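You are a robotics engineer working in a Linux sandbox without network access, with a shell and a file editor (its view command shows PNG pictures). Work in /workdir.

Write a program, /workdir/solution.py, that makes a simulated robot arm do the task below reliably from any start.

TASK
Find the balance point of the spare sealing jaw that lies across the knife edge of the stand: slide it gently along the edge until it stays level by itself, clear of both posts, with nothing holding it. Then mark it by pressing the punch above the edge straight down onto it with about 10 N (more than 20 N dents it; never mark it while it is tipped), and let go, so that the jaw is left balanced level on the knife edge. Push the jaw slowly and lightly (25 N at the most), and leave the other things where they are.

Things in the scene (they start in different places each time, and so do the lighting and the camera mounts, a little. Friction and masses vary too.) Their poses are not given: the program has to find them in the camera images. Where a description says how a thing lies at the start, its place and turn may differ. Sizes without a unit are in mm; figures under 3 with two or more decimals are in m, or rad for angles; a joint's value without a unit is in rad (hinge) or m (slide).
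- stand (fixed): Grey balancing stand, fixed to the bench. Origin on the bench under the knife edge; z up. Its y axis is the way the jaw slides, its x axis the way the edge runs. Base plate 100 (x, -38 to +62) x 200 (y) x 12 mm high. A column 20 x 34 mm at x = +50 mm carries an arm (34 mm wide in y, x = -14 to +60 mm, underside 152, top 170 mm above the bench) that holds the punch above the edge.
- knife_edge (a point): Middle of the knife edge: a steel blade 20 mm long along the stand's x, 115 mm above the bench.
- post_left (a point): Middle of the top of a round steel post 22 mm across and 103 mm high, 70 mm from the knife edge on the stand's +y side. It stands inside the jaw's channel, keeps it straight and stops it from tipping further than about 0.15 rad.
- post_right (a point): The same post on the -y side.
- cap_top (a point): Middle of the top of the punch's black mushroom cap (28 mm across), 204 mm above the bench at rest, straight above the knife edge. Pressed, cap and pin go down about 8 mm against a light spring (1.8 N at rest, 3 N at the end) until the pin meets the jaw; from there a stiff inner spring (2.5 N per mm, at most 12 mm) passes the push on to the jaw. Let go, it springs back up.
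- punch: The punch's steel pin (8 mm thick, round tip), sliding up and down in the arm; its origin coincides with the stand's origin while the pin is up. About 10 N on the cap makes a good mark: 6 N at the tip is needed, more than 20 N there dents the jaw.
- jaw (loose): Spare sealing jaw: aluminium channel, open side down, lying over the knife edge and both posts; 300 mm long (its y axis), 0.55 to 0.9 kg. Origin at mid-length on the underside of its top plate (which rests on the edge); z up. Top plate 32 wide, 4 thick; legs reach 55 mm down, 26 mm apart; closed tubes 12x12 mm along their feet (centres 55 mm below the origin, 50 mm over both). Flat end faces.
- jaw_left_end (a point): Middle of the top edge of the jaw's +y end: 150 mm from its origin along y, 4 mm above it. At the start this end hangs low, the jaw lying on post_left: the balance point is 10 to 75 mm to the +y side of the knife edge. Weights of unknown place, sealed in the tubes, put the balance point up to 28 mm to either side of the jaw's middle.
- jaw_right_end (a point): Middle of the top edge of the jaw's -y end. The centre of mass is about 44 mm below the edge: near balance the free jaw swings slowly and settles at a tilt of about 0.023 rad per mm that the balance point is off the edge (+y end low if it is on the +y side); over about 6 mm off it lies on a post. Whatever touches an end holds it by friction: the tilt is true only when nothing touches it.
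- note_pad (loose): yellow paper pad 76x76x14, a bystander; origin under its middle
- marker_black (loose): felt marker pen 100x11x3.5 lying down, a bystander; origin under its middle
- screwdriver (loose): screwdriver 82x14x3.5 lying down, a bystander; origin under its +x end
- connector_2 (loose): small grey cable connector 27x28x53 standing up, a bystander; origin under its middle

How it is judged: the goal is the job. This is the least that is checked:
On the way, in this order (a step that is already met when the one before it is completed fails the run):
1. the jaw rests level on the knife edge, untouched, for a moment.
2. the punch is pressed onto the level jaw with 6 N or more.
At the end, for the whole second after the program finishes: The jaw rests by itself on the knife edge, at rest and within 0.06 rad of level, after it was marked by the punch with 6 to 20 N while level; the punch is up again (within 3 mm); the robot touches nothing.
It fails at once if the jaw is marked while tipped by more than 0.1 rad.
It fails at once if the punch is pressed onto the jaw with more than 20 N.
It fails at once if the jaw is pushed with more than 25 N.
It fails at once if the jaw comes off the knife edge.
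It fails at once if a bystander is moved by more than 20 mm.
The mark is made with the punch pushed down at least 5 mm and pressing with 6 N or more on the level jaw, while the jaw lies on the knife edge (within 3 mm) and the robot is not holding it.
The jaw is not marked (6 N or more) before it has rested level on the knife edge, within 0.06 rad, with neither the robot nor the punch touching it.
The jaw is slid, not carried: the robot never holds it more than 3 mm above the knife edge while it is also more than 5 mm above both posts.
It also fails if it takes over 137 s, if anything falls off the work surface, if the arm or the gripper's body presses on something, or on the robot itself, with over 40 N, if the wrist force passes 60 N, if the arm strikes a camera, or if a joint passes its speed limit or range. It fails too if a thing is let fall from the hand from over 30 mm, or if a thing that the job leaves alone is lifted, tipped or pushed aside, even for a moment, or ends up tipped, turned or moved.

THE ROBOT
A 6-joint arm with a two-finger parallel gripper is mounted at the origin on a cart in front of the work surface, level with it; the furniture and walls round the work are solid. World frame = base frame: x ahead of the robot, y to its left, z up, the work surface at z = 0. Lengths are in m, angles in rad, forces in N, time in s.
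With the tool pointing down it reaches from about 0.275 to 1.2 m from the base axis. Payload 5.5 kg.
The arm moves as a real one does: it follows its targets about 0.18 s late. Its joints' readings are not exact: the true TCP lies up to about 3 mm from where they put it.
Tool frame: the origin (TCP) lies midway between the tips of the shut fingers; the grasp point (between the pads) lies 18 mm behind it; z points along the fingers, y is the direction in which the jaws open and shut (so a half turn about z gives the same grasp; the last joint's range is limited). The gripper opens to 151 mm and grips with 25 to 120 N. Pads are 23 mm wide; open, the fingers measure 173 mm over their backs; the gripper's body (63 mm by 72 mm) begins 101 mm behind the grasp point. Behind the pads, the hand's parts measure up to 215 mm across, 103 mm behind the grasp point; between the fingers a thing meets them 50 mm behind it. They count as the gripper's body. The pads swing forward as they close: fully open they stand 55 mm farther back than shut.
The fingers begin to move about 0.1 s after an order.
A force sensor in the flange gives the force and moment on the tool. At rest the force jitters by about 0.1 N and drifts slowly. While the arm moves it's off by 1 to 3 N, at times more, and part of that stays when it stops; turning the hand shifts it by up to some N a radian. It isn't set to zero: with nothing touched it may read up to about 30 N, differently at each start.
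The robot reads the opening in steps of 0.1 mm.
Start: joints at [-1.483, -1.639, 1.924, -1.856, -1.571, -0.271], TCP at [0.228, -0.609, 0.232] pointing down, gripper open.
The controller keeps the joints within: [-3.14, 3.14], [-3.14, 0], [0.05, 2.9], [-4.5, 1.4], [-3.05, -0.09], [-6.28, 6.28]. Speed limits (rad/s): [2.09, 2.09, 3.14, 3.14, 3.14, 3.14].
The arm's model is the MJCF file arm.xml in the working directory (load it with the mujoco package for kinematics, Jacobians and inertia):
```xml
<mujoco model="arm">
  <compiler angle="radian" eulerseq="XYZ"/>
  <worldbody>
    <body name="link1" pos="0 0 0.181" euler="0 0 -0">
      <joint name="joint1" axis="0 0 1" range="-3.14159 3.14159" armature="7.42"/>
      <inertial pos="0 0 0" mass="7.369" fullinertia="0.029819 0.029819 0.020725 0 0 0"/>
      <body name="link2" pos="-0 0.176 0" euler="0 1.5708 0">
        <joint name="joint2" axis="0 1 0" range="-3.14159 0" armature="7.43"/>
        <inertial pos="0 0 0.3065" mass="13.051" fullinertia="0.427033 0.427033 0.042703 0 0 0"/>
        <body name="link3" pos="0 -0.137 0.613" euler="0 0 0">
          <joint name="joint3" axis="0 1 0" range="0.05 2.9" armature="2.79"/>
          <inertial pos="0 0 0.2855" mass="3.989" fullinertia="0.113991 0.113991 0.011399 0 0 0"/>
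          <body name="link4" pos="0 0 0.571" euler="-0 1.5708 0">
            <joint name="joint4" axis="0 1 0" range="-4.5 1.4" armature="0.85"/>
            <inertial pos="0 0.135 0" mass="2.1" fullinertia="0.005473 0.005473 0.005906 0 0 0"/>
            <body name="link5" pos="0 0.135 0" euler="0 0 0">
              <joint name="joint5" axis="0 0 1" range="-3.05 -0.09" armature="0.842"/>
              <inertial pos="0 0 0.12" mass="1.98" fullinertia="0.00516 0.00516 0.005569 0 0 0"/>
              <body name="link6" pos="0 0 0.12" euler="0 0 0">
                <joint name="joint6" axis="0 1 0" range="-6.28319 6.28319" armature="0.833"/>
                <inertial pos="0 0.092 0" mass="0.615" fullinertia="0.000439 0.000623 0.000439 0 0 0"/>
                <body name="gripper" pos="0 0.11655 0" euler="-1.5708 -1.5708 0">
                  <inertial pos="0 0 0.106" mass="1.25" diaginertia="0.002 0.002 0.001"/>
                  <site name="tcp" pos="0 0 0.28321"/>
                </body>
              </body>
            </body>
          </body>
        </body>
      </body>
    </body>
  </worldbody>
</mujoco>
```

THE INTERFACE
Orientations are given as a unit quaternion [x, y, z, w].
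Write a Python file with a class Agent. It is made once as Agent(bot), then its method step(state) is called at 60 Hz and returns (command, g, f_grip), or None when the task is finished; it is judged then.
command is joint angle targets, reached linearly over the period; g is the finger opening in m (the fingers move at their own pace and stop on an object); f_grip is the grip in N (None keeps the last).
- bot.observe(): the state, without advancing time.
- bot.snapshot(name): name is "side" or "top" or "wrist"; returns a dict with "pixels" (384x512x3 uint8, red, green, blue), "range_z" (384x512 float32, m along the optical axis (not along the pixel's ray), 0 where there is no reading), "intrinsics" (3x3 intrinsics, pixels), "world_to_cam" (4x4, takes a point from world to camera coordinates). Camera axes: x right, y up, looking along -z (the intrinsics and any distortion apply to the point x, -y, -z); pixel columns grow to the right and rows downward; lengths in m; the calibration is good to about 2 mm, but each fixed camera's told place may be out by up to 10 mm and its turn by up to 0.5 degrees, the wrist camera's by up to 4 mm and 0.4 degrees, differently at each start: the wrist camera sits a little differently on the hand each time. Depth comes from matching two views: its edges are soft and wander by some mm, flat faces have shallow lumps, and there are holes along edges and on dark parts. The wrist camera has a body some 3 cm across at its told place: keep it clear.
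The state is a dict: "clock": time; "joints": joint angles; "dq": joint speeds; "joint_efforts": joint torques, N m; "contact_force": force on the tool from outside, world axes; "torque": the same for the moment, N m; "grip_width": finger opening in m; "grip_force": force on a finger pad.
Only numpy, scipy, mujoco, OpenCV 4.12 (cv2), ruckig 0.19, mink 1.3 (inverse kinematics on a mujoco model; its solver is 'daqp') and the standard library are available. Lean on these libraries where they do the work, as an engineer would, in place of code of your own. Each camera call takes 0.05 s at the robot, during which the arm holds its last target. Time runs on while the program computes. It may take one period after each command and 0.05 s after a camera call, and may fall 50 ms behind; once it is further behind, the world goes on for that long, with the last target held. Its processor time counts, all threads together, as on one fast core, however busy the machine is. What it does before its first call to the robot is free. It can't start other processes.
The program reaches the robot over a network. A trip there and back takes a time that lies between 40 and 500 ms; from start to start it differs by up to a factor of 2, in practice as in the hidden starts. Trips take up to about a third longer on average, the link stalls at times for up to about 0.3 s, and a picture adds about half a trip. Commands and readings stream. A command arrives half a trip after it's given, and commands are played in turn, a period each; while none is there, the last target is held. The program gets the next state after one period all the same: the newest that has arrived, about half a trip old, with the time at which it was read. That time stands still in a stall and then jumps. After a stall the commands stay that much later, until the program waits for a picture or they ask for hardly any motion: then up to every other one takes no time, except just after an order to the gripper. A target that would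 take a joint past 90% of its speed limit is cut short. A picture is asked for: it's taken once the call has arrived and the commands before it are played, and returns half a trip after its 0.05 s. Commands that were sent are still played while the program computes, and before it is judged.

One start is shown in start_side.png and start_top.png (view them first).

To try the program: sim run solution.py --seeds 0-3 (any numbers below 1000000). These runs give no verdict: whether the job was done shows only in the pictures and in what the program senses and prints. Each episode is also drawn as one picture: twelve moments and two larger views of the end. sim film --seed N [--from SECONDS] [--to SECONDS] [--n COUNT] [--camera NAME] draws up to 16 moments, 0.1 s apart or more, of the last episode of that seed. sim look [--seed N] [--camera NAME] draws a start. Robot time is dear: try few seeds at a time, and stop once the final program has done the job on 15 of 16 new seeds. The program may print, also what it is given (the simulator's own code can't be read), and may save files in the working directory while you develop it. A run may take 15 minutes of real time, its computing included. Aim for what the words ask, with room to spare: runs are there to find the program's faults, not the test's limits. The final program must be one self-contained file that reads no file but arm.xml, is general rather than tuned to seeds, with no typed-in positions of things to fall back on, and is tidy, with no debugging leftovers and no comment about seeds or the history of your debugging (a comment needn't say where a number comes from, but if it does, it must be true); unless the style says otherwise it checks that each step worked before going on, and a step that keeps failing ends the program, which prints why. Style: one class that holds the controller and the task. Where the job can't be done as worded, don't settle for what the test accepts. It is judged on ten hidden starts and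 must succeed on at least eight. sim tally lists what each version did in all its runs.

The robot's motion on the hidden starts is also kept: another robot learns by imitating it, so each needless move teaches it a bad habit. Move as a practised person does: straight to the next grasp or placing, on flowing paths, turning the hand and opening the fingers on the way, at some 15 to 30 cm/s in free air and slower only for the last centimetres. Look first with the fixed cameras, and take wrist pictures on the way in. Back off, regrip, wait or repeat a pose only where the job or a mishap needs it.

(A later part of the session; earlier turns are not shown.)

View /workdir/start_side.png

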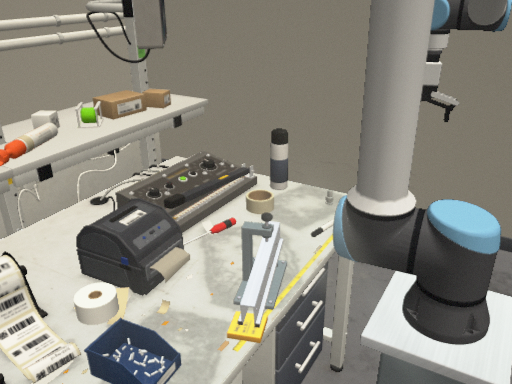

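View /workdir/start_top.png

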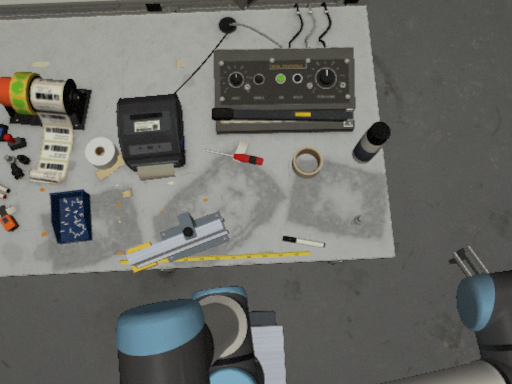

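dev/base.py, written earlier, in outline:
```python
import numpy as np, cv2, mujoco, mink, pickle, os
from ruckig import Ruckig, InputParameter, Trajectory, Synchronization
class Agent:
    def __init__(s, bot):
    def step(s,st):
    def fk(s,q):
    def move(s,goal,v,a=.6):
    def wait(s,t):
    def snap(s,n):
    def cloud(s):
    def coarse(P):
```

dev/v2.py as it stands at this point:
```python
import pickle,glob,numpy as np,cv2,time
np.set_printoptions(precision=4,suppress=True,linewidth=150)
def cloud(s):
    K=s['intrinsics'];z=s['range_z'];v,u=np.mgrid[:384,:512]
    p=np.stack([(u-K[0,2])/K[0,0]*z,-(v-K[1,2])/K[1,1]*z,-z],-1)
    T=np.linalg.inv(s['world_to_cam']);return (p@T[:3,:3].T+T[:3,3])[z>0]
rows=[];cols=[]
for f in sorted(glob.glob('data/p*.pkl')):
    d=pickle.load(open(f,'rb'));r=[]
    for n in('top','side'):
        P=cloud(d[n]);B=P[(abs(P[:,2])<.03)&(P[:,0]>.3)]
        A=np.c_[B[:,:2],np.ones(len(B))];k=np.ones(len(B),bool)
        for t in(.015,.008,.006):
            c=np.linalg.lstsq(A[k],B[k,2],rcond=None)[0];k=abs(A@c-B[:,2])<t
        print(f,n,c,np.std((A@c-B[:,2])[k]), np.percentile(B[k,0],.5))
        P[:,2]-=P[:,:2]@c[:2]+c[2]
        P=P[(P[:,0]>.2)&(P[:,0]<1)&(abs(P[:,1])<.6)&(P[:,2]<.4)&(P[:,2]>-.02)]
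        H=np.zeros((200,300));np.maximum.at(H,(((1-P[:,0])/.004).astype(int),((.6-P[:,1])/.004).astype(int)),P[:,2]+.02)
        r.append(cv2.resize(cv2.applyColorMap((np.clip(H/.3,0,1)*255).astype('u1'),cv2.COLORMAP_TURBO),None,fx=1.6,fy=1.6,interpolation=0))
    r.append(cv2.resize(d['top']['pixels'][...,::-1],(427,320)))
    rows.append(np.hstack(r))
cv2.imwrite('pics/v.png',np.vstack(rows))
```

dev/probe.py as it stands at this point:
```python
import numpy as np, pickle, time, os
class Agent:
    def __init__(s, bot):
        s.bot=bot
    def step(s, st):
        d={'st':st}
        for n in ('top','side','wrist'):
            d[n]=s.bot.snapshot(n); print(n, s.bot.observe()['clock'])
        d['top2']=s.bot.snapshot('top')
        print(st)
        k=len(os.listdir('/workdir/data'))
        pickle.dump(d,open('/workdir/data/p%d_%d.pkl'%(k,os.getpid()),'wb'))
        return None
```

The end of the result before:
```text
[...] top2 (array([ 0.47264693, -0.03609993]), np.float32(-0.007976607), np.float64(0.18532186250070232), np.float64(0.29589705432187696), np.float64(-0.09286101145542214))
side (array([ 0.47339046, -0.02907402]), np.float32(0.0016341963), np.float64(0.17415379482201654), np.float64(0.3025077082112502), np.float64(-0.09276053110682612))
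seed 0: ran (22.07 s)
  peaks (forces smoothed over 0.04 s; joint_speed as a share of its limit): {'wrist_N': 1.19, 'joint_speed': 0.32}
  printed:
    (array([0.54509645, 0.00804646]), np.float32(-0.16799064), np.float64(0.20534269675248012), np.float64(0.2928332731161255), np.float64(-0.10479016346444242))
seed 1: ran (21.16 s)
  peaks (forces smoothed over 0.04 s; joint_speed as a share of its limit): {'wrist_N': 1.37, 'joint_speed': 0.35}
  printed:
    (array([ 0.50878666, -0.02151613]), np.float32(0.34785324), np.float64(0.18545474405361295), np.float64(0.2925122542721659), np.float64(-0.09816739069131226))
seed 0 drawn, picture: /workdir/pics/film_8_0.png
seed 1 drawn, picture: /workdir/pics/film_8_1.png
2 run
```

```bash
cd /workdir; python -c "import matplotlib" ; cat > dev/v3.py <<'E'
import sys,glob,pickle;sys.path.insert(0,'dev')
from base import *
np.set_printoptions(precision=4,suppress=True,linewidth=150)
def plot(series,t,w=1500,h=160):
    out=[]
    for name,ys in series:
        im=np.full((h,w,3),255,'u1');ys=np.atleast_2d(ys);lo,hi=np.nanmin(ys),np.nanmax(ys)
        for k in range(int(t[0])+1,int(t[-1])+1):
            x=int((k-t[0])/(t[-1]-t[0])*(w-1));cv2.line(im,(x,0),(x,h),(225,225,225));cv2.putText(im,str(k),(x,h-2),0,.35,(0,0,0))
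        for y,c in zip(ys,[(0,0,255),(0,150,0),(255,0,0)]):
            cv2.polylines(im,[np.c_[(t-t[0])/(t[-1]-t[0])*(w-1),(hi-y)/(hi-lo+1e-12)*(h-10)+5].astype('i4')],False,c)
        cv2.putText(im,'%s [%.4f, %.4f]'%(name,lo,hi),(5,15),0,.5,(0,0,0));im[-1]=0;out.append(im)
    return np.vstack(out)
if __name__=='__main__':
  rows=[];pl=[]
  for f in sorted(glob.glob('data/q*.pkl')):
    d=pickle.load(open(f,'rb'));L=np.array(d['log'])
    r=[];r2=[]
    for n,p,t,o,pose,k in d['pics']:
        print(n,t,o['clock'],o['grip_width'])
        if n=='wrist':
            K=p['intrinsics'];z=p['range_z'];v,u=np.mgrid[:384,:512]
            q=np.stack([(u-K[0,2])/K[0,0]*z,-(v-K[1,2])/K[1,1]*z,-z],-1);T=np.linalg.inv(p['world_to_cam']);P=q@T[:3,:3].T+T[:3,3]
            c=cv2.applyColorMap((np.clip((P[...,2]+.02)/.25,0,1)*255).astype('u1'),cv2.COLORMAP_TURBO);c[z==0]=0
            r.append(p['pixels'][...,::-1]);r2.append(c)
    rows+= [np.hstack(r),np.hstack(r2)]
    L=L[L[:,0]>L[-1,0]-11]
    pl.append(plot([('pos',(L[:,5:8]-L[0,1:4]).T),('err',(L[:,5:8]-L[:,1:4]).T),('F',(L[:,9:12]-L[0,9:12]).T),('T',(L[:,12:15]-L[0,12:15]).T)],L[:,0]))
  cv2.imwrite('pics/v.png',np.vstack(rows));cv2.imwrite('pics/w.png',np.vstack(pl))
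E
python dev/v3.py
```

View /workdir/pics/v.png

View /workdir/pics/w.png

View /workdir/pics/film_8_0.png

```text
top 0.0 0.5167 0.150756
wrist 3.8333 4.5917 0.079968
wrist 7.5417 8.2833 0.0
side 7.5417 9.0417 -0.0
wrist 18.875 19.6417 -0.0
top 0.0 0.575 0.150756
wrist 4.0917 4.975 0.079968
wrist 8.05 8.85 0.0
side 8.05 9.725 -0.0
wrist 19.6333 20.5083 0.0
Traceback (most recent call last):
  File "<string>", line 1, in <module>
    import matplotlib
ModuleNotFoundError: No module named 'matplotlib'
```

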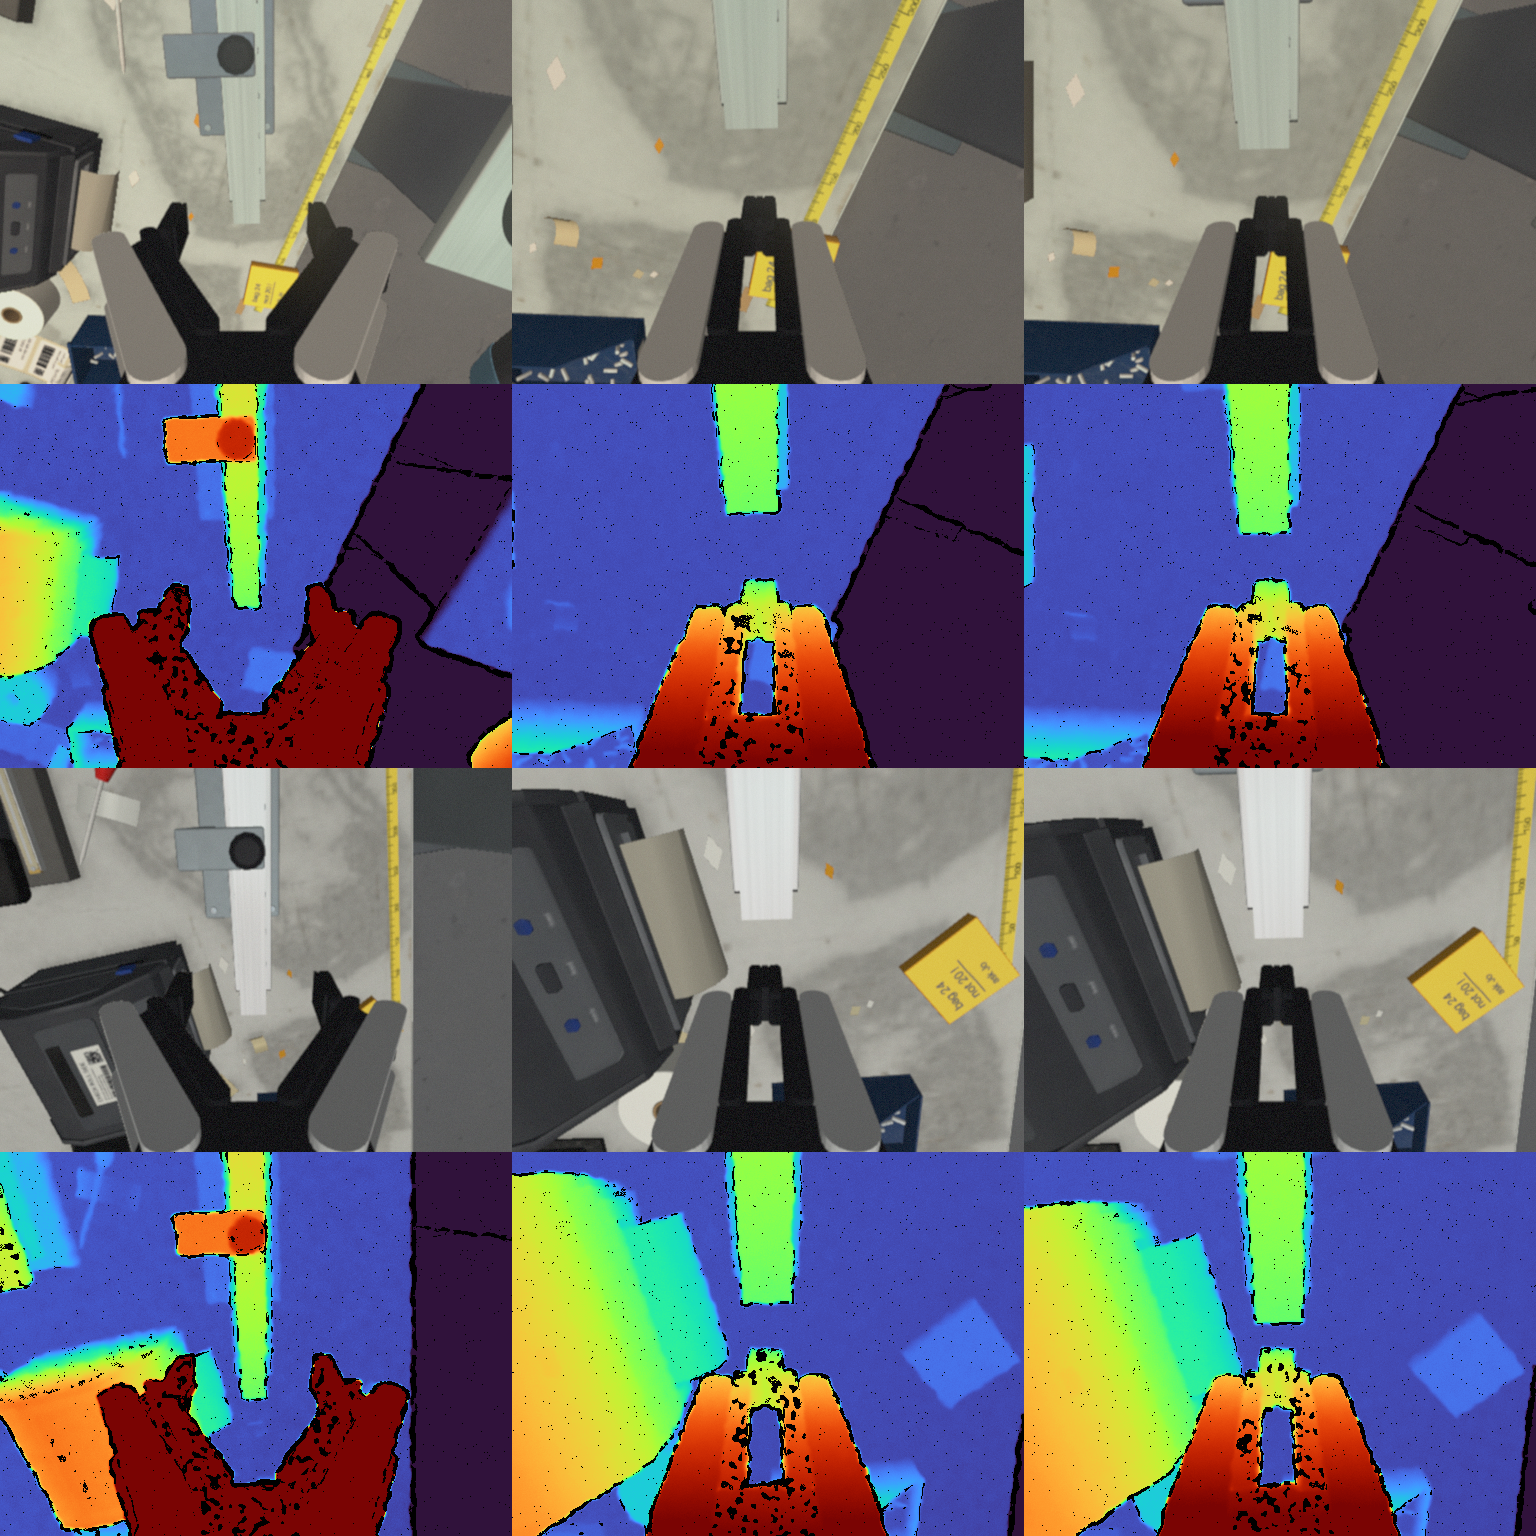

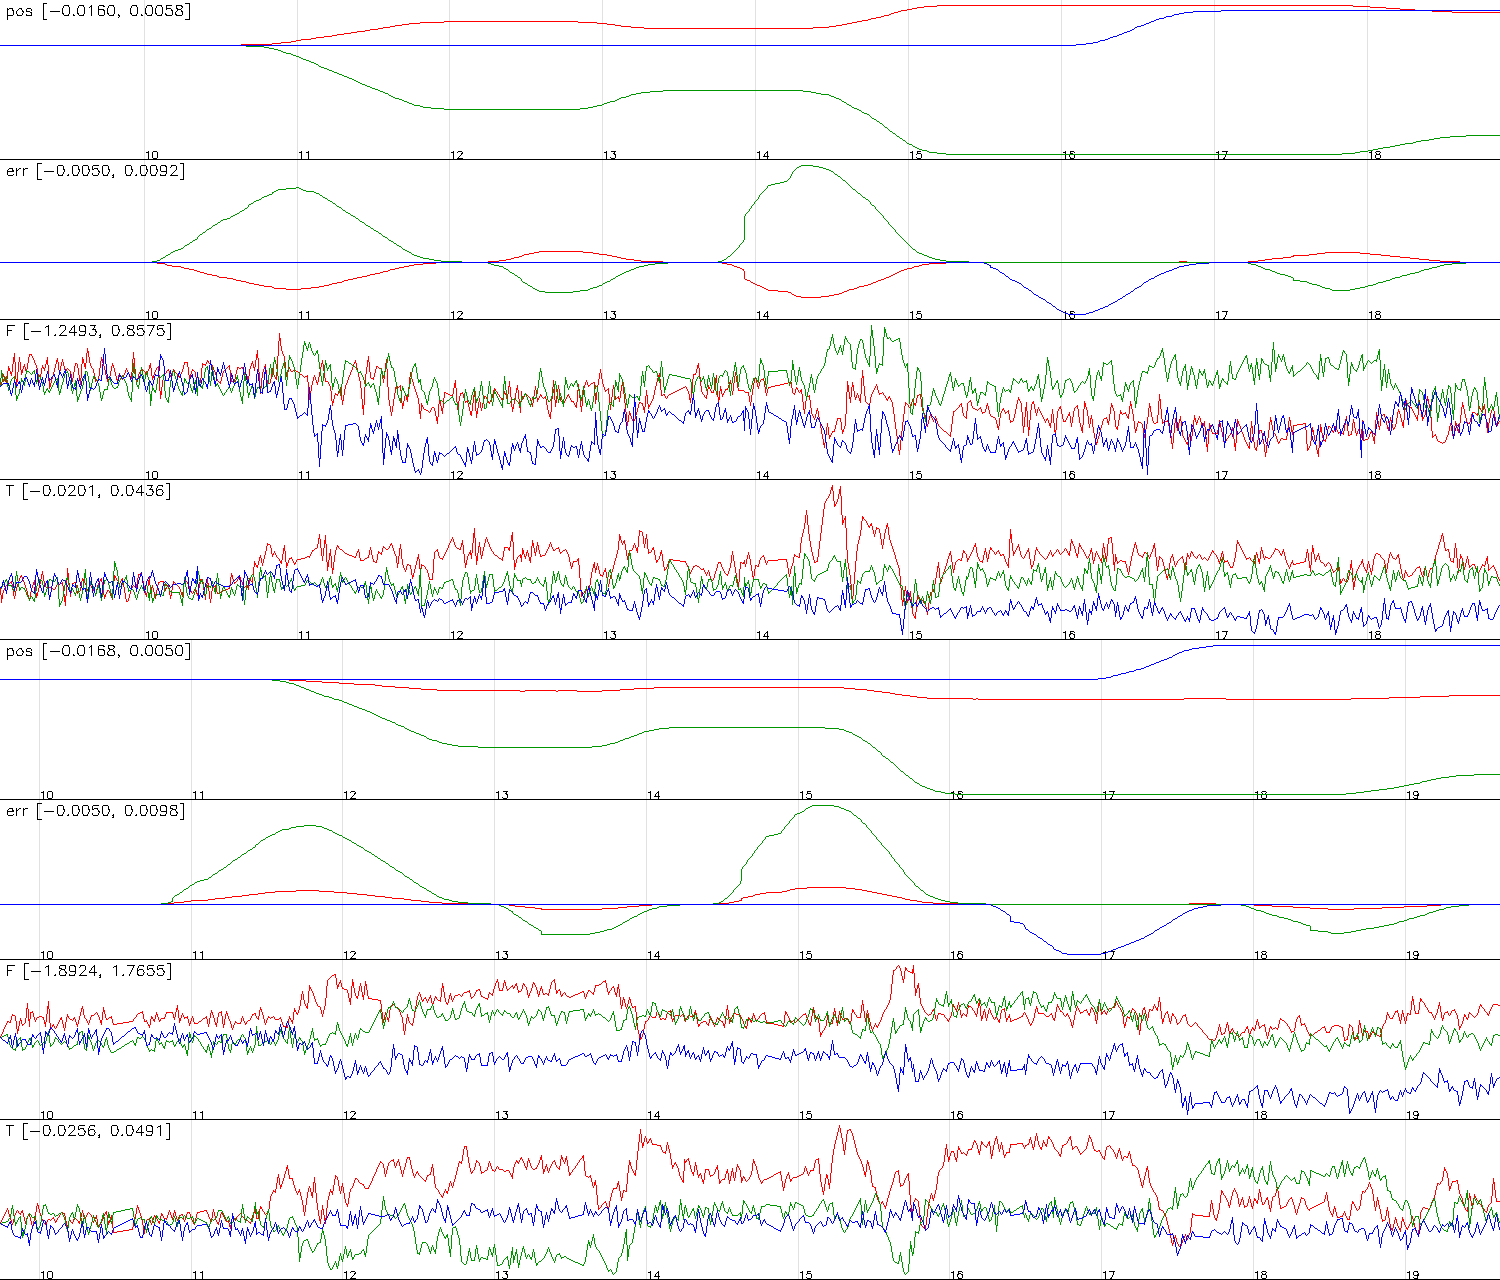

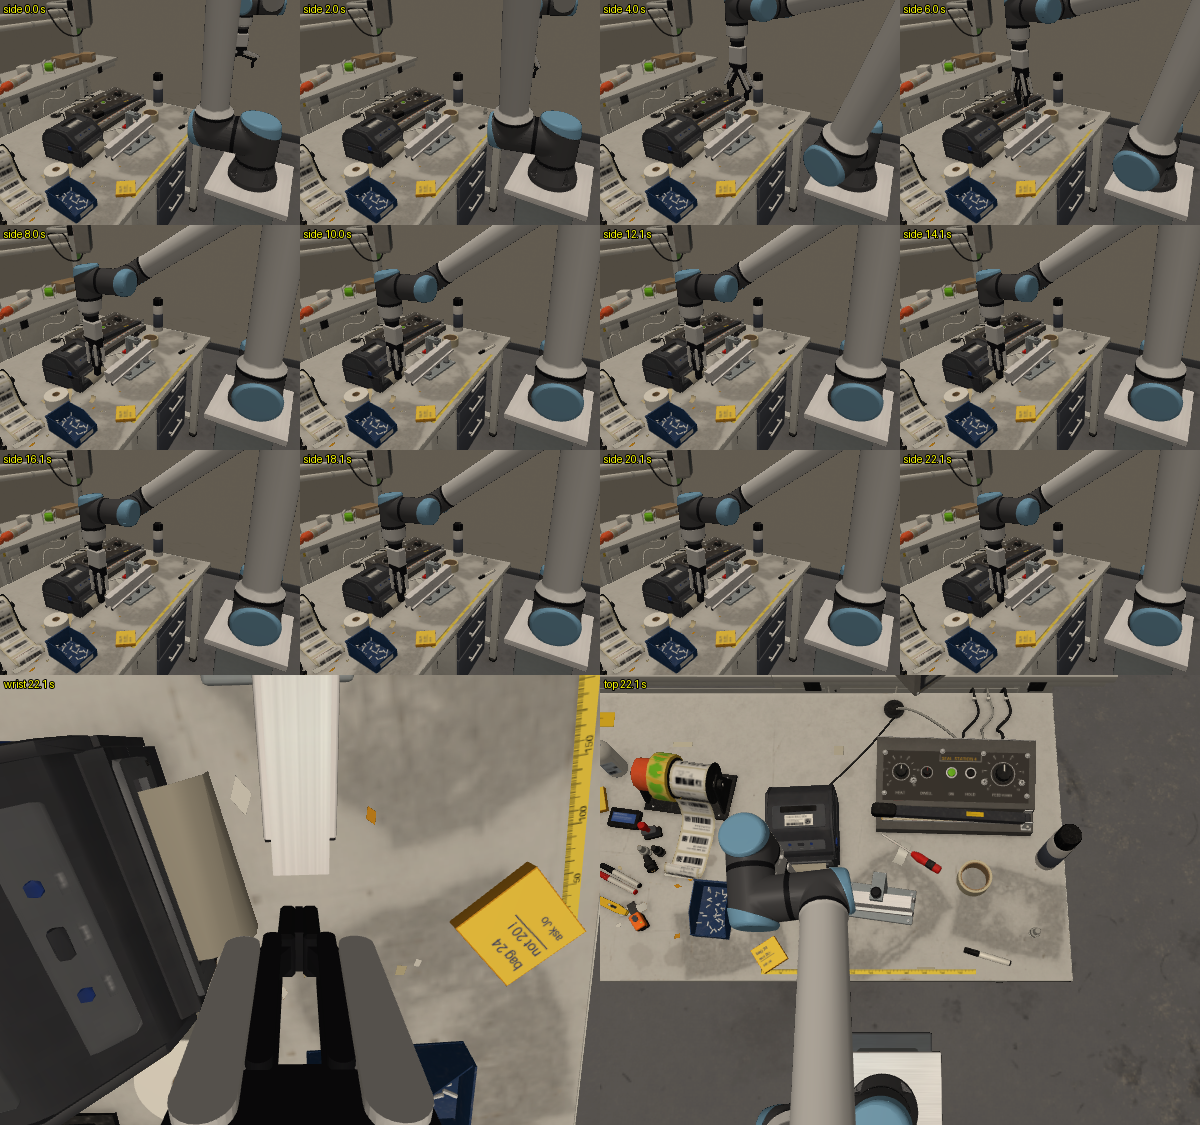

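```bash
cd /workdir; cat > dev/v4.py <<'E'
import sys,glob,pickle;sys.path.insert(0,'dev')
from base import *
np.set_printoptions(precision=4,suppress=True,linewidth=150)
ims=[]
for f in sorted(glob.glob('data/q*.pkl')):
    d=pickle.load(open(f,'rb'));o,a=d['x'][:2];R=np.array([[np.cos(a),-np.sin(a),0],[np.sin(a),np.cos(a),0],[0,0,1]])
    for n,p,t,ob,pose,k in d['pics']:
        if n!='wrist':continue
        P=(Agent.cloud(p)-np.r_[o,0])@R;tcp=(pose[:3]-np.r_[o,0])@R
        B=P[(abs(P[:,2])<.012)&(abs(P[:,0])<.15)];A=np.c_[B[:,:2],np.ones(len(B))];k=np.ones(len(B),bool)
        for t in(.005,.003,.002):
            c=np.linalg.lstsq(A[k],B[k,2],rcond=None)[0];k=abs(A@c-B[:,2])<t
        J=P[(abs(P[:,0])<.04)&(abs(P[:,2]-.119+.149*P[:,1])<.008)&(P[:,1]>.03)&(P[:,1]<d['x'][2]+.015)]
        l=np.polyfit(J[:,1],J[:,0],1);x=J[:,0]-np.polyval(l,J[:,1]);e=np.percentile(J[:,1],99.5)
        C=J[(abs(x)<.01)&(J[:,1]<e-.008)];z=np.polyfit(C[:,1],C[:,2],1)
        print('bench',c,np.std((A@c-B[:,2])[k]).round(4),'line',l,'w',np.percentile(x,[1,99]),'end',e.round(4),'z',z,np.std(C[:,2]-np.polyval(z,C[:,1])).round(4))
        U=P[(P[:,2]>.19)&(np.hypot(P[:,0],P[:,1])<.04)]
        if len(U):print('  cap',U.mean(0),np.percentile(U,[1,99],axis=0))
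        im=np.full((600,600,3),255,'u1');Q=P-tcp
        if len(U):
            for q in P[abs(P[:,0])<.03]: cv2.circle(im,(int(100+q[1]*2000),int(550-q[2]*2000)),0,(0,0,0))
        else:
          for q in Q[abs(Q[:,0])<.06]:
            cv2.circle(im,(int(400+q[1]*4000),int(550-q[2]*4000)),0,(0,0,255) if abs(q[0])<.012 else (0,160,0) if abs(q[0])<.02 else (255,0,0))
          for g in range(-10,14):cv2.line(im,(400+g*40,0),(400+g*40,600),(200,200,200));cv2.line(im,(0,550-g*40),(600,550-g*40),(200,200,200))
          cv2.circle(im,(400,550),4,(0,0,0))
        ims.append(im)
cv2.imwrite('pics/v.png',np.vstack([np.hstack(ims[:3]),np.hstack(ims[3:])]))
E
python dev/v4.py
```

View /workdir/pics/v.png

```text
bench [-0.0002 -0.0015  0.0017] 0.0009 line [-0.0274  0.0114] w [-0.0145  0.0148] end 0.1732 z [-0.1503  0.1177] 0.0008
  cap [ 0.0112 -0.0158  0.203 ] [[-0.0006 -0.0287  0.191 ]
 [ 0.0245 -0.0032  0.2067]]
bench [ 0.0002 -0.0023  0.0014] 0.0008 line [-0.0231  0.0115] w [-0.0151  0.0153] end 0.1759 z [-0.1537  0.1181] 0.0007
bench [-0.0003 -0.0022  0.0014] 0.0008 line [-0.0161  0.0105] w [-0.0151  0.0152] end 0.1758 z [-0.1541  0.1181] 0.0007
bench [ 0.0071 -0.0032  0.0016] 0.0009 line [-0.0236  0.0037] w [-0.0149  0.0149] end 0.2091 z [-0.1553  0.121 ] 0.0008
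  cap [0.0041 0.0037 0.2033] [[-0.0084 -0.008   0.1906]
 [ 0.0174  0.0167  0.207 ]]
bench [ 0.008  -0.0028  0.0014] 0.0008 line [-0.0279  0.0038] w [-0.0154  0.0153] end 0.2112 z [-0.1552  0.1211] 0.0007
bench [ 0.0079 -0.0028  0.0014] 0.0008 line [-0.026   0.0035] w [-0.0154  0.0153] end 0.2117 z [-0.155   0.1211] 0.0007
```

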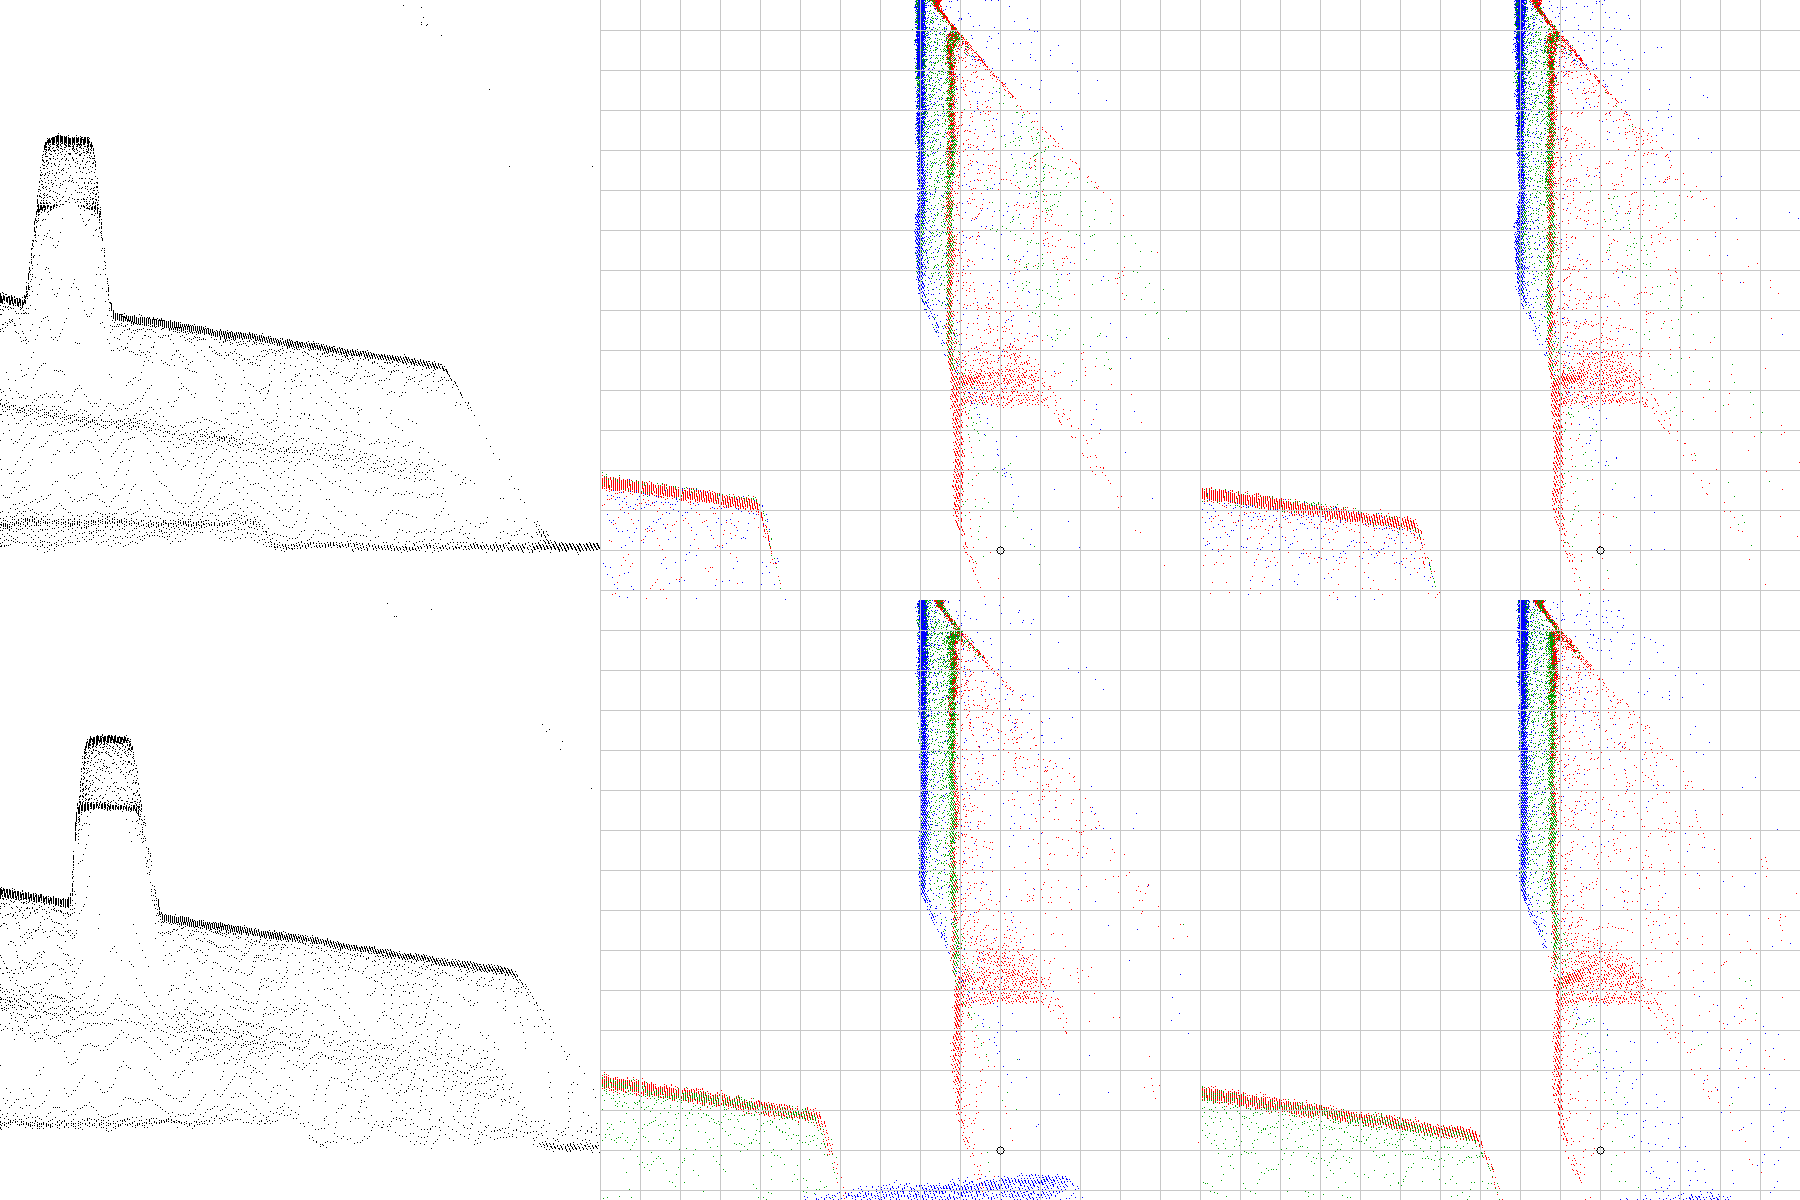

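```bash
cd /workdir; cat > solution.py <<'E'
"""Balance the sealing jaw on the knife edge, mark it with the punch and let go.

The shut fingers push the jaw's low end.  A touched jaw does not show its true tilt, so after each
push the fingers ease off and the wrist camera measures the tilt.  While the jaw lies on a post the
pushes are too short to skip the range in which it swings freely; in that range the tilt tells how
far is left to go.

Units are m, rad, N and s.  A pose is (x, y, z, heading) of the tool, which always points down.
"""
import cv2
import mink
import mujoco
import numpy as np
from ruckig import InputParameter, Ruckig, Trajectory


class Agent:
    PERIOD = 1 / 60
    TIME_LIMIT = 125.0

    # Stand and jaw
    EDGE_Z = 0.115
    CAP_Z = 0.204
    PLATE = 0.004
    JAW_LENGTH = 0.300
    POST_TILT = 0.15
    COM_DEPTH = 0.044           # balance point's offset from the edge = COM_DEPTH * tan(tilt)
    MIN_START_OFFSET = 0.010
    MAX_ECCENTRICITY = 0.028
    FREE_STROKE = 0.008
    FREE_STROKE_FORCE = 3.0
    PUNCH_STIFFNESS = 2500.0

    # Hand
    HALF_PAD = 0.0115
    VIEW_OPENING = 0.08         # the wrist camera sees the jaw's end between the fingers
    GRIP = 25.0
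    TRAVEL_Z = 0.235
    AIR_SPEED = 0.28

    # Balancing and marking
    END_DOUBT = 0.003           # allowance for the place of an end that was not yet touched
    TIP_OVERLAP = 0.010         # how far the fingertips reach below the end's top edge
    EASE_OFF = 0.006
    SEARCH_STEP = 0.007
    PUSH_SPEED = 0.02
    PUSH_LIMIT = 15.0
    LEVEL = 0.025
    STILL = 0.008
    MARK_FORCE = 11.0

    def __init__(self, bot):
        self.bot = bot
        self.model = mujoco.MjModel.from_xml_path("arm.xml")
        self.data = mujoco.MjData(self.model)
        self.config = mink.Configuration(self.model)
        self.tool_task = mink.FrameTask("tcp", "site", position_cost=1.0, orientation_cost=1.0)
        self.limits = [mink.ConfigurationLimit(self.model)]
        self.state = None
        self.target = None      # commanded pose, in the world
        self.opening = None
        self.origin = None      # the stand's origin in the world
        self.yaw = None         # the stand's turn about z
        self.side = 1           # the end being pushed: +1 left, -1 right
        self.reach = None       # length of jaw from the knife edge to that end
        self.job = self.task()

    # ---------------------------------------------------------------- control

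    def step(self, state):
        self.state = state
        if self.target is None:
            self.config.update(state["joints"])
            self.target = self.measured_pose()
            self.opening = state["grip_width"]
        try:
            next(self.job)
        except StopIteration:
            return None
        return self.solve_joints(), self.opening, self.GRIP

    def measured_pose(self):
        self.data.qpos[:] = self.state["joints"]
        mujoco.mj_kinematics(self.model, self.data)
        tcp = self.data.site("tcp")
        return np.append(tcp.xpos, np.arctan2(tcp.xmat[3], tcp.xmat[0]))

    def solve_joints(self):
        rotation = mink.SO3.from_z_radians(self.target[3]) @ mink.SO3.from_x_radians(np.pi)
        self.tool_task.set_target(mink.SE3.from_rotation_and_translation(rotation, self.target[:3]))
        for _ in range(2):
            velocity = mink.solve_ik(self.config, [self.tool_task], self.PERIOD, "daqp",
                                     damping=1e-8, limits=self.limits)
            self.config.integrate_inplace(velocity, self.PERIOD)
        return self.config.q.copy()

    def profile(self, change, speed):
        """Per-period increments of a straight, jerk-limited move."""
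        length = max(np.linalg.norm(change[:3]), 0.18 * abs(change[3]), 1e-6)
        request = InputParameter(1)
        request.target_position = [length]
        request.max_velocity = [speed]
        request.max_acceleration = [min(0.8, 10 * speed)]
        request.max_jerk = [4.0]
        trajectory = Trajectory(1)
        Ruckig(1).calculate(request, trajectory)
        times = np.append(np.arange(0, trajectory.duration, self.PERIOD), trajectory.duration)
        share = np.diff([trajectory.at_time(t)[0][0] for t in times]) / length
        return np.outer(share, change)

    def move(self, *legs):
        """Follow legs (pose, speed, overlap); each starts `overlap` s before the previous one ends."""
        increments, start = np.zeros((0, 4)), self.target
        for pose, speed, overlap in legs:
            leg = self.profile(pose - start, speed)
            shared = min(round(overlap / self.PERIOD), len(leg), len(increments))
            increments[len(increments) - shared:] += leg[:shared]
            increments, start = np.vstack([increments, leg[shared:]]), pose
        for increment in increments:
            self.target = self.target + increment
            yield

    def hold(self, seconds):
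        for _ in range(round(seconds / self.PERIOD)):
            yield

    def at(self, y, z):
        """Pose over the jaw's centre line, with the wrist camera facing away from the pushed end."""
        x, y = self.origin + y * np.array([-np.sin(self.yaw), np.cos(self.yaw)])
        return np.array([x, y, z, self.yaw - self.side * np.pi / 2])

    # ------------------------------------------------------------- perception

    def cloud(self, camera):
        """World points of one picture, with heights measured from the bench as seen in it."""
        picture = self.bot.snapshot(camera)
        k, depth = picture["intrinsics"], picture["range_z"]
        rows, columns = np.nonzero(depth)
        z = depth[rows, columns]
        local = np.column_stack([(columns - k[0, 2]) / k[0, 0] * z, (k[1, 2] - rows) / k[1, 1] * z, -z])
        to_world = np.linalg.inv(picture["world_to_cam"])
        points = local @ to_world[:3, :3].T + to_world[:3, 3]
        points = points[(points[:, 0] > 0.25) & (points[:, 2] > -0.035) & (points[:, 2] < 0.3)]

        bench = points[points[:, 2] < 0.035][::9]
        if len(bench) < 300:
            return points[:0]
        basis = np.column_stack([bench[:, :2], np.ones(len(bench))])
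        plane = np.array([0, 0, np.median(bench[:, 2])])
        for band in (0.010, 0.006, 0.003):
            near = abs(basis @ plane - bench[:, 2]) < band
            plane = np.linalg.lstsq(basis[near], bench[near, 2], rcond=None)[0]
        points[:, 2] -= points[:, :2] @ plane[:2] + plane[2]
        return points

    def in_stand(self, points):
        c, s = np.cos(self.yaw), np.sin(self.yaw)
        return (points - np.append(self.origin, 0)) @ np.array([[c, -s, 0], [s, c, 0], [0, 0, 1]])

    @staticmethod
    def fit_line(points, scale):
        """Robust 2-D line fit: a point on the line and its direction."""
        line = cv2.fitLine(points.astype(np.float32), cv2.DIST_WELSCH, scale, 1e-5, 1e-5)
        line = line.ravel().astype(float)
        return line[2:], line[:2]

    def find_stand(self, points):
        """Rough stand pose: a slim, sloping ridge as long as the jaw, with the punch over it."""
        points = points[(points[:, 2] > 0.07) & (np.hypot(points[:, 0], points[:, 1]) < 1.1)]
        if len(points) < 200:
            return False
        cells = tuple(((points[:, :2] + 1.2) / 0.005).astype(int).T)
        tall = np.zeros((480, 480), np.uint8)
        tall[cells] = 1
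        tall = cv2.morphologyEx(tall, cv2.MORPH_CLOSE, np.ones((3, 3)))
        bulky = cv2.dilate(cv2.erode(tall, np.ones((15, 15))), np.ones((21, 21)))
        tall[bulky > 0] = 0
        count, labels = cv2.connectedComponents(tall)
        labels = labels[cells]
        for label in range(1, count):
            blob = points[labels == label]
            ridge, punch = blob[blob[:, 2] < 0.15], blob[blob[:, 2] > 0.16]
            if len(ridge) < 200 or len(punch) < 20:
                continue
            centre, axis = self.fit_line(ridge[:, :2], 0.02)
            on_line = abs((ridge[:, :2] - centre) @ [axis[1], -axis[0]]) < 0.025
            if on_line.mean() < 0.6:
                continue
            along = (ridge[on_line, :2] - centre) @ axis
            slope = np.polyfit(along, ridge[on_line, 2], 1)[0]
            length = np.ptp(np.percentile(along, [0.5, 99.5]))
            if abs(length - self.JAW_LENGTH) < 0.045 and 0.04 < abs(slope) < 0.25:
                axis = -np.sign(slope) * axis
                self.origin = centre + axis * np.median((punch[:, :2] - centre) @ axis)
                self.yaw = np.arctan2(-axis[0], axis[1])
                return True
        return False

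    def refine_stand(self, points):
        """Exact stand pose and jaw overhang, from a wrist picture of the cap and the low end."""
        local = self.in_stand(points)
        cap = (abs(local[:, 2] - self.CAP_Z) < 0.006) & (np.hypot(local[:, 0], local[:, 1]) < 0.06)
        if cap.sum() < 150:
            return False
        self.origin = np.percentile(points[cap, :2], [3, 97], axis=0).mean(axis=0)

        x, y, z = self.in_stand(points).T
        top = (abs(z - self.EDGE_Z - self.PLATE + self.POST_TILT * y) < 0.005) & (abs(x) < 0.035)
        top &= (y > 0.03) & (y < 0.27)
        if top.sum() < 500:
            return False
        end = np.percentile(y[top], 99.8)
        strips = [top & (abs(y - middle) < 0.005) for middle in np.arange(0.035, end - 0.01, 0.01)]
        middles = np.array([(y[s].mean(), np.percentile(x[s], [5, 95]).mean())
                            for s in strips if s.sum() > 30])
        if len(middles) < 6:
            return False
        self.yaw -= np.arctan(np.polyfit(middles[:, 0], middles[:, 1], 1)[0])
        self.reach = (end - self.PLATE * np.sin(self.POST_TILT)) / np.cos(self.POST_TILT)
        return True

    def jaw_tilt(self, points, end):
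        """Tilt seen on one half of the jaw (end = +1 or -1); positive if the pushed end is low."""
        x, y, z = self.in_stand(points).T
        length = self.reach if end == self.side else self.JAW_LENGTH - self.reach
        rise = z - self.EDGE_Z - self.PLATE
        top = (abs(x) < 0.008) & (end * y > 0.03) & (end * y < length - 0.015)
        top &= abs(rise) < 0.18 * abs(y) + 0.004
        if top.sum() < 200:
            return None
        _, direction = self.fit_line(np.column_stack([y[top], z[top]]), 0.002)
        return -self.side * np.arctan(direction[1] / direction[0])

    def look_at_tilt(self):
        for _ in range(3):
            tilt = self.jaw_tilt(self.cloud("wrist"), self.side)
            if tilt is not None:
                return tilt
        raise RuntimeError("the wrist camera does not see the jaw")

    # ------------------------------------------------------------------- task

    def task(self):
        try:
            yield from self.locate()
            yield from self.balance()
            yield from self.mark()
            print("Done: the jaw is marked and rests level.")
        except RuntimeError as reason:
            print(f"Stopped: {reason}.")

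    def locate(self):
        if not any(self.find_stand(self.cloud(camera)) for camera in ("top", "side", "top")):
            raise RuntimeError("the fixed cameras do not show the stand with its jaw")
        self.opening = self.VIEW_OPENING
        for height in (self.TRAVEL_Z, self.TRAVEL_Z + 0.04):
            yield from self.move((self.at(0.085, height), self.AIR_SPEED, 0))
            yield from self.hold(0.1)
            if self.refine_stand(self.cloud("wrist")):
                return
        raise RuntimeError("the wrist camera does not show the cap and the jaw's low end")

    def at_end(self, tilt, gap, z=None):
        """Pose with the fingers' side `gap` short of the top edge of the pushed end."""
        y = self.reach * np.cos(tilt) + self.PLATE * np.sin(tilt) + self.HALF_PAD + gap
        if z is None:
            z = self.EDGE_Z + self.PLATE - self.reach * np.sin(tilt) - self.TIP_OVERLAP
        return self.at(self.side * y, z)

    def balance(self):
        least_offset = max(self.MIN_START_OFFSET, self.reach - self.JAW_LENGTH / 2 - self.MAX_ECCENTRICITY)
        self.reach += self.END_DOUBT
        self.opening = 0.0
        tilt = self.POST_TILT
        yield from self.move((self.at_end(tilt, 0.010, self.TRAVEL_Z - 0.02), self.AIR_SPEED, 0),
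                             (self.at_end(tilt, 0.008), 0.2, 0.55))
        yield from self.push(least_offset, tilt, tilt)
        while self.state["clock"] < self.TIME_LIMIT - 15:
            tilt = yield from self.free_tilt()
            if abs(tilt) < self.LEVEL:
                return
            if tilt < 0:
                tilt = -tilt
                yield from self.change_ends(tilt)
            if self.on_post(tilt):
                yield from self.push(self.SEARCH_STEP, tilt, tilt)
            else:
                yield from self.push(self.COM_DEPTH * np.tan(tilt), tilt, 0.0)
        raise RuntimeError("the jaw did not come level in time")

    def on_post(self, tilt):
        return abs(tilt) > self.POST_TILT - 0.01

    def push(self, distance, tilt, final_tilt):
        """Slide the jaw by `distance`, guiding its end to `final_tilt`, then ease off."""
        touch = self.at_end(tilt, 0, self.target[2])
        rise = self.reach * np.sin(tilt) - (self.reach - distance) * np.sin(final_tilt)
        self.reach -= distance
        if self.reach < self.JAW_LENGTH / 2 - self.MAX_ECCENTRICITY - 0.015:
            raise RuntimeError("the jaw does not tip where its balance point must be")
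        z = touch[2] + rise
        unloaded = self.state["contact_force"]
        for _ in self.move((touch, self.PUSH_SPEED, 0),
                           (self.at_end(final_tilt, 0, z), self.PUSH_SPEED, 0.15)):
            if np.linalg.norm(self.state["contact_force"] - unloaded) > self.PUSH_LIMIT:
                yield from self.move((self.at_end(tilt, distance + self.EASE_OFF, self.target[2]), 0.05, 0))
                raise RuntimeError("the jaw resists the push")
            yield
        yield from self.hold(0.15)
        yield from self.move((self.at_end(final_tilt, self.EASE_OFF, z), 0.04, 0))

    def free_tilt(self):
        """Tilt at which the untouched jaw comes to rest."""
        yield from self.hold(0.25)
        seen = [self.look_at_tilt()]
        if self.on_post(seen[0]):
            return seen[0]
        while len(seen) < 10:
            yield
            seen.append(self.look_at_tilt())
            if len(seen) >= 5 and np.ptp(seen[-3:]) < self.STILL:
                return np.mean(seen[-3:])
        raise RuntimeError("the jaw does not come to rest")

    def change_ends(self, tilt):
        """Cross over the punch to the other end, which hangs low by `tilt`."""
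        up = self.at_end(0, 0.012, self.TRAVEL_Z)
        self.side = -self.side
        self.reach = self.JAW_LENGTH - self.reach + self.END_DOUBT
        yield from self.move((up, self.AIR_SPEED, 0),
                             (self.at_end(tilt, 0.010, self.TRAVEL_Z), self.AIR_SPEED, 0.4),
                             (self.at_end(tilt, self.EASE_OFF), 0.2, 0.4))

    def mark(self):
        hover = self.at(0, self.CAP_Z + 0.012)
        yield from self.move((self.at_end(0, 0.010, self.TRAVEL_Z), self.AIR_SPEED, 0),
                             (self.at(0, self.TRAVEL_Z), self.AIR_SPEED, 0.55),
                             (hover, 0.1, 0.25))
        yield from self.hold(0.6)
        unloaded = self.state["contact_force"][2]
        yield from self.move((self.at(0, self.CAP_Z - self.FREE_STROKE + 0.001), 0.02, 0))
        held = 0
        for _ in range(round(6 / self.PERIOD)):
            force = self.state["contact_force"][2] - unloaded
            goal = self.measured_pose()[2] - (self.MARK_FORCE - force) / self.PUNCH_STIFFNESS
            self.target[2] += np.clip(6 * (goal - self.target[2]), -0.008, 0.008) * self.PERIOD
            held = held + 1 if abs(force - self.MARK_FORCE) < 1 else 0
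            if held > 15:
                break
            yield
        yield from self.move((self.at(0, self.CAP_Z + 0.004), 0.03, 0),
                             (self.at(0, self.TRAVEL_Z + 0.01), 0.15, 0.15))
        yield from self.hold(0.2)
        tilt = self.jaw_tilt(self.cloud("wrist"), -self.side)
E
cat > dev/tail.py <<'E'

import pickle
_Base=Agent
class _Bot:
    def __init__(s,b,a):s.b=b;s.a=a
    def observe(s):return s.b.observe()
    def snapshot(s,n):
        p=s.b.snapshot(n);s.a.pics.append((n,p,s.b.observe()['clock']));return p
class Agent(_Base):
    def __init__(s,bot):
        s.pics=[];s.log=[];s.ev=[];super().__init__(_Bot(bot,s))
    def step(s,st):
        r=super().step(st)
        s.log.append(np.r_[st['clock'],s.target,s.measured_pose(),st['contact_force'],st['torque'],st['grip_width']])
        if r is None:
            n='r_%.3f_%.3f'%tuple(s.origin);print(n,'yaw %.3f'%s.yaw)
            pickle.dump(dict(log=s.log,pics=s.pics,o=s.origin,yaw=s.yaw,ev=s.ev),open('/workdir/data/'+n+'.pkl','wb'))
        return r
    def jaw_tilt(s,p,e):
        t=super().jaw_tilt(p,e);print('  t=%.2f tilt %s'%(s.pics[-1][2],t if t is None else round(t,4)));return t
    def push(s,d,a,b):
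        s.ev.append((len(s.log),s.reach,d,a,b,s.side))
        print('push %.1f from %.1f side %d'%(d*1e3,s.reach*1e3,s.side));yield from super().push(d,a,b)
E
cat > dev/go.sh <<'E'
cd /workdir; cat solution.py dev/tail.py > dev/logged.py; sim run dev/logged.py --seeds $1
E
sh dev/go.sh 0-1
```

```text
seed 0: ran (35.37 s)
  peaks (forces smoothed over 0.04 s; joint_speed as a share of its limit): {'wrist_N': 2.79, 'joint_speed': 0.3}
  printed:
    push 26.5 from 207.5 side 1
      t=10.18 tilt 0.1503
    push 7.0 from 181.0 side 1
      t=12.66 tilt 0.1497
    push 7.0 from 174.0 side 1
      t=15.18 tilt 0.1486
    push 7.0 from 167.0 side 1
      t=17.59 tilt 0.1474
    push 7.0 from 160.0 side 1
      t=20.12 tilt 0.1473
    push 7.0 from 153.0 side 1
      t=22.62 tilt 0.1478
    push 7.0 from 146.0 side 1
      t=25.18 tilt -0.0686
      t=26.23 tilt 0.1261
      t=27.17 tilt -0.0709
      t=28.03 tilt -0.1019
      t=28.92 tilt 0.0067
      t=29.91 tilt 0.084
      t=30.86 tilt -0.0521
      t=31.82 tilt -0.0655
      t=32.81 tilt 0.0179
      t=33.76 tilt 0.0209
    Stopped: the jaw does not come to rest.
    r_0.550_0.011 yaw -0.147
seed 1: ran (26.97 s)
  peaks (forces smoothed over 0.04 s; joint_speed as a share of its limit): {'wrist_N': 3.1, 'joint_speed': 0.32}
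  printed:
    push 13.7 from 194.7 side 1
      t=8.84 tilt 0.1495
    push 7.0 from 181.0 side 1
      t=11.17 tilt 0.1489
    push 7.0 from 174.0 side 1
      t=13.62 tilt 0.1479
    push 7.0 from 167.0 side 1
      t=15.95 tilt 0.1441
    push 7.0 from 160.0 side 1
      t=18.29 tilt -0.1044
      t=19.04 tilt -0.014
      t=19.87 tilt -0.018
      t=20.56 tilt -0.0391
      t=21.50 tilt 0.0211
      t=22.32 tilt 0.0959
      t=23.12 tilt 0.0896
      t=23.84 tilt 0.0807
      t=24.57 tilt 0.075
      t=25.41 tilt 0.0695
    Stopped: the jaw does not come to rest.
    r_0.525_-0.033 yaw 0.371
seed 0 drawn, picture: /workdir/pics/film_10_0.png
seed 1 drawn, picture: /workdir/pics/film_10_1.png
2 run
```

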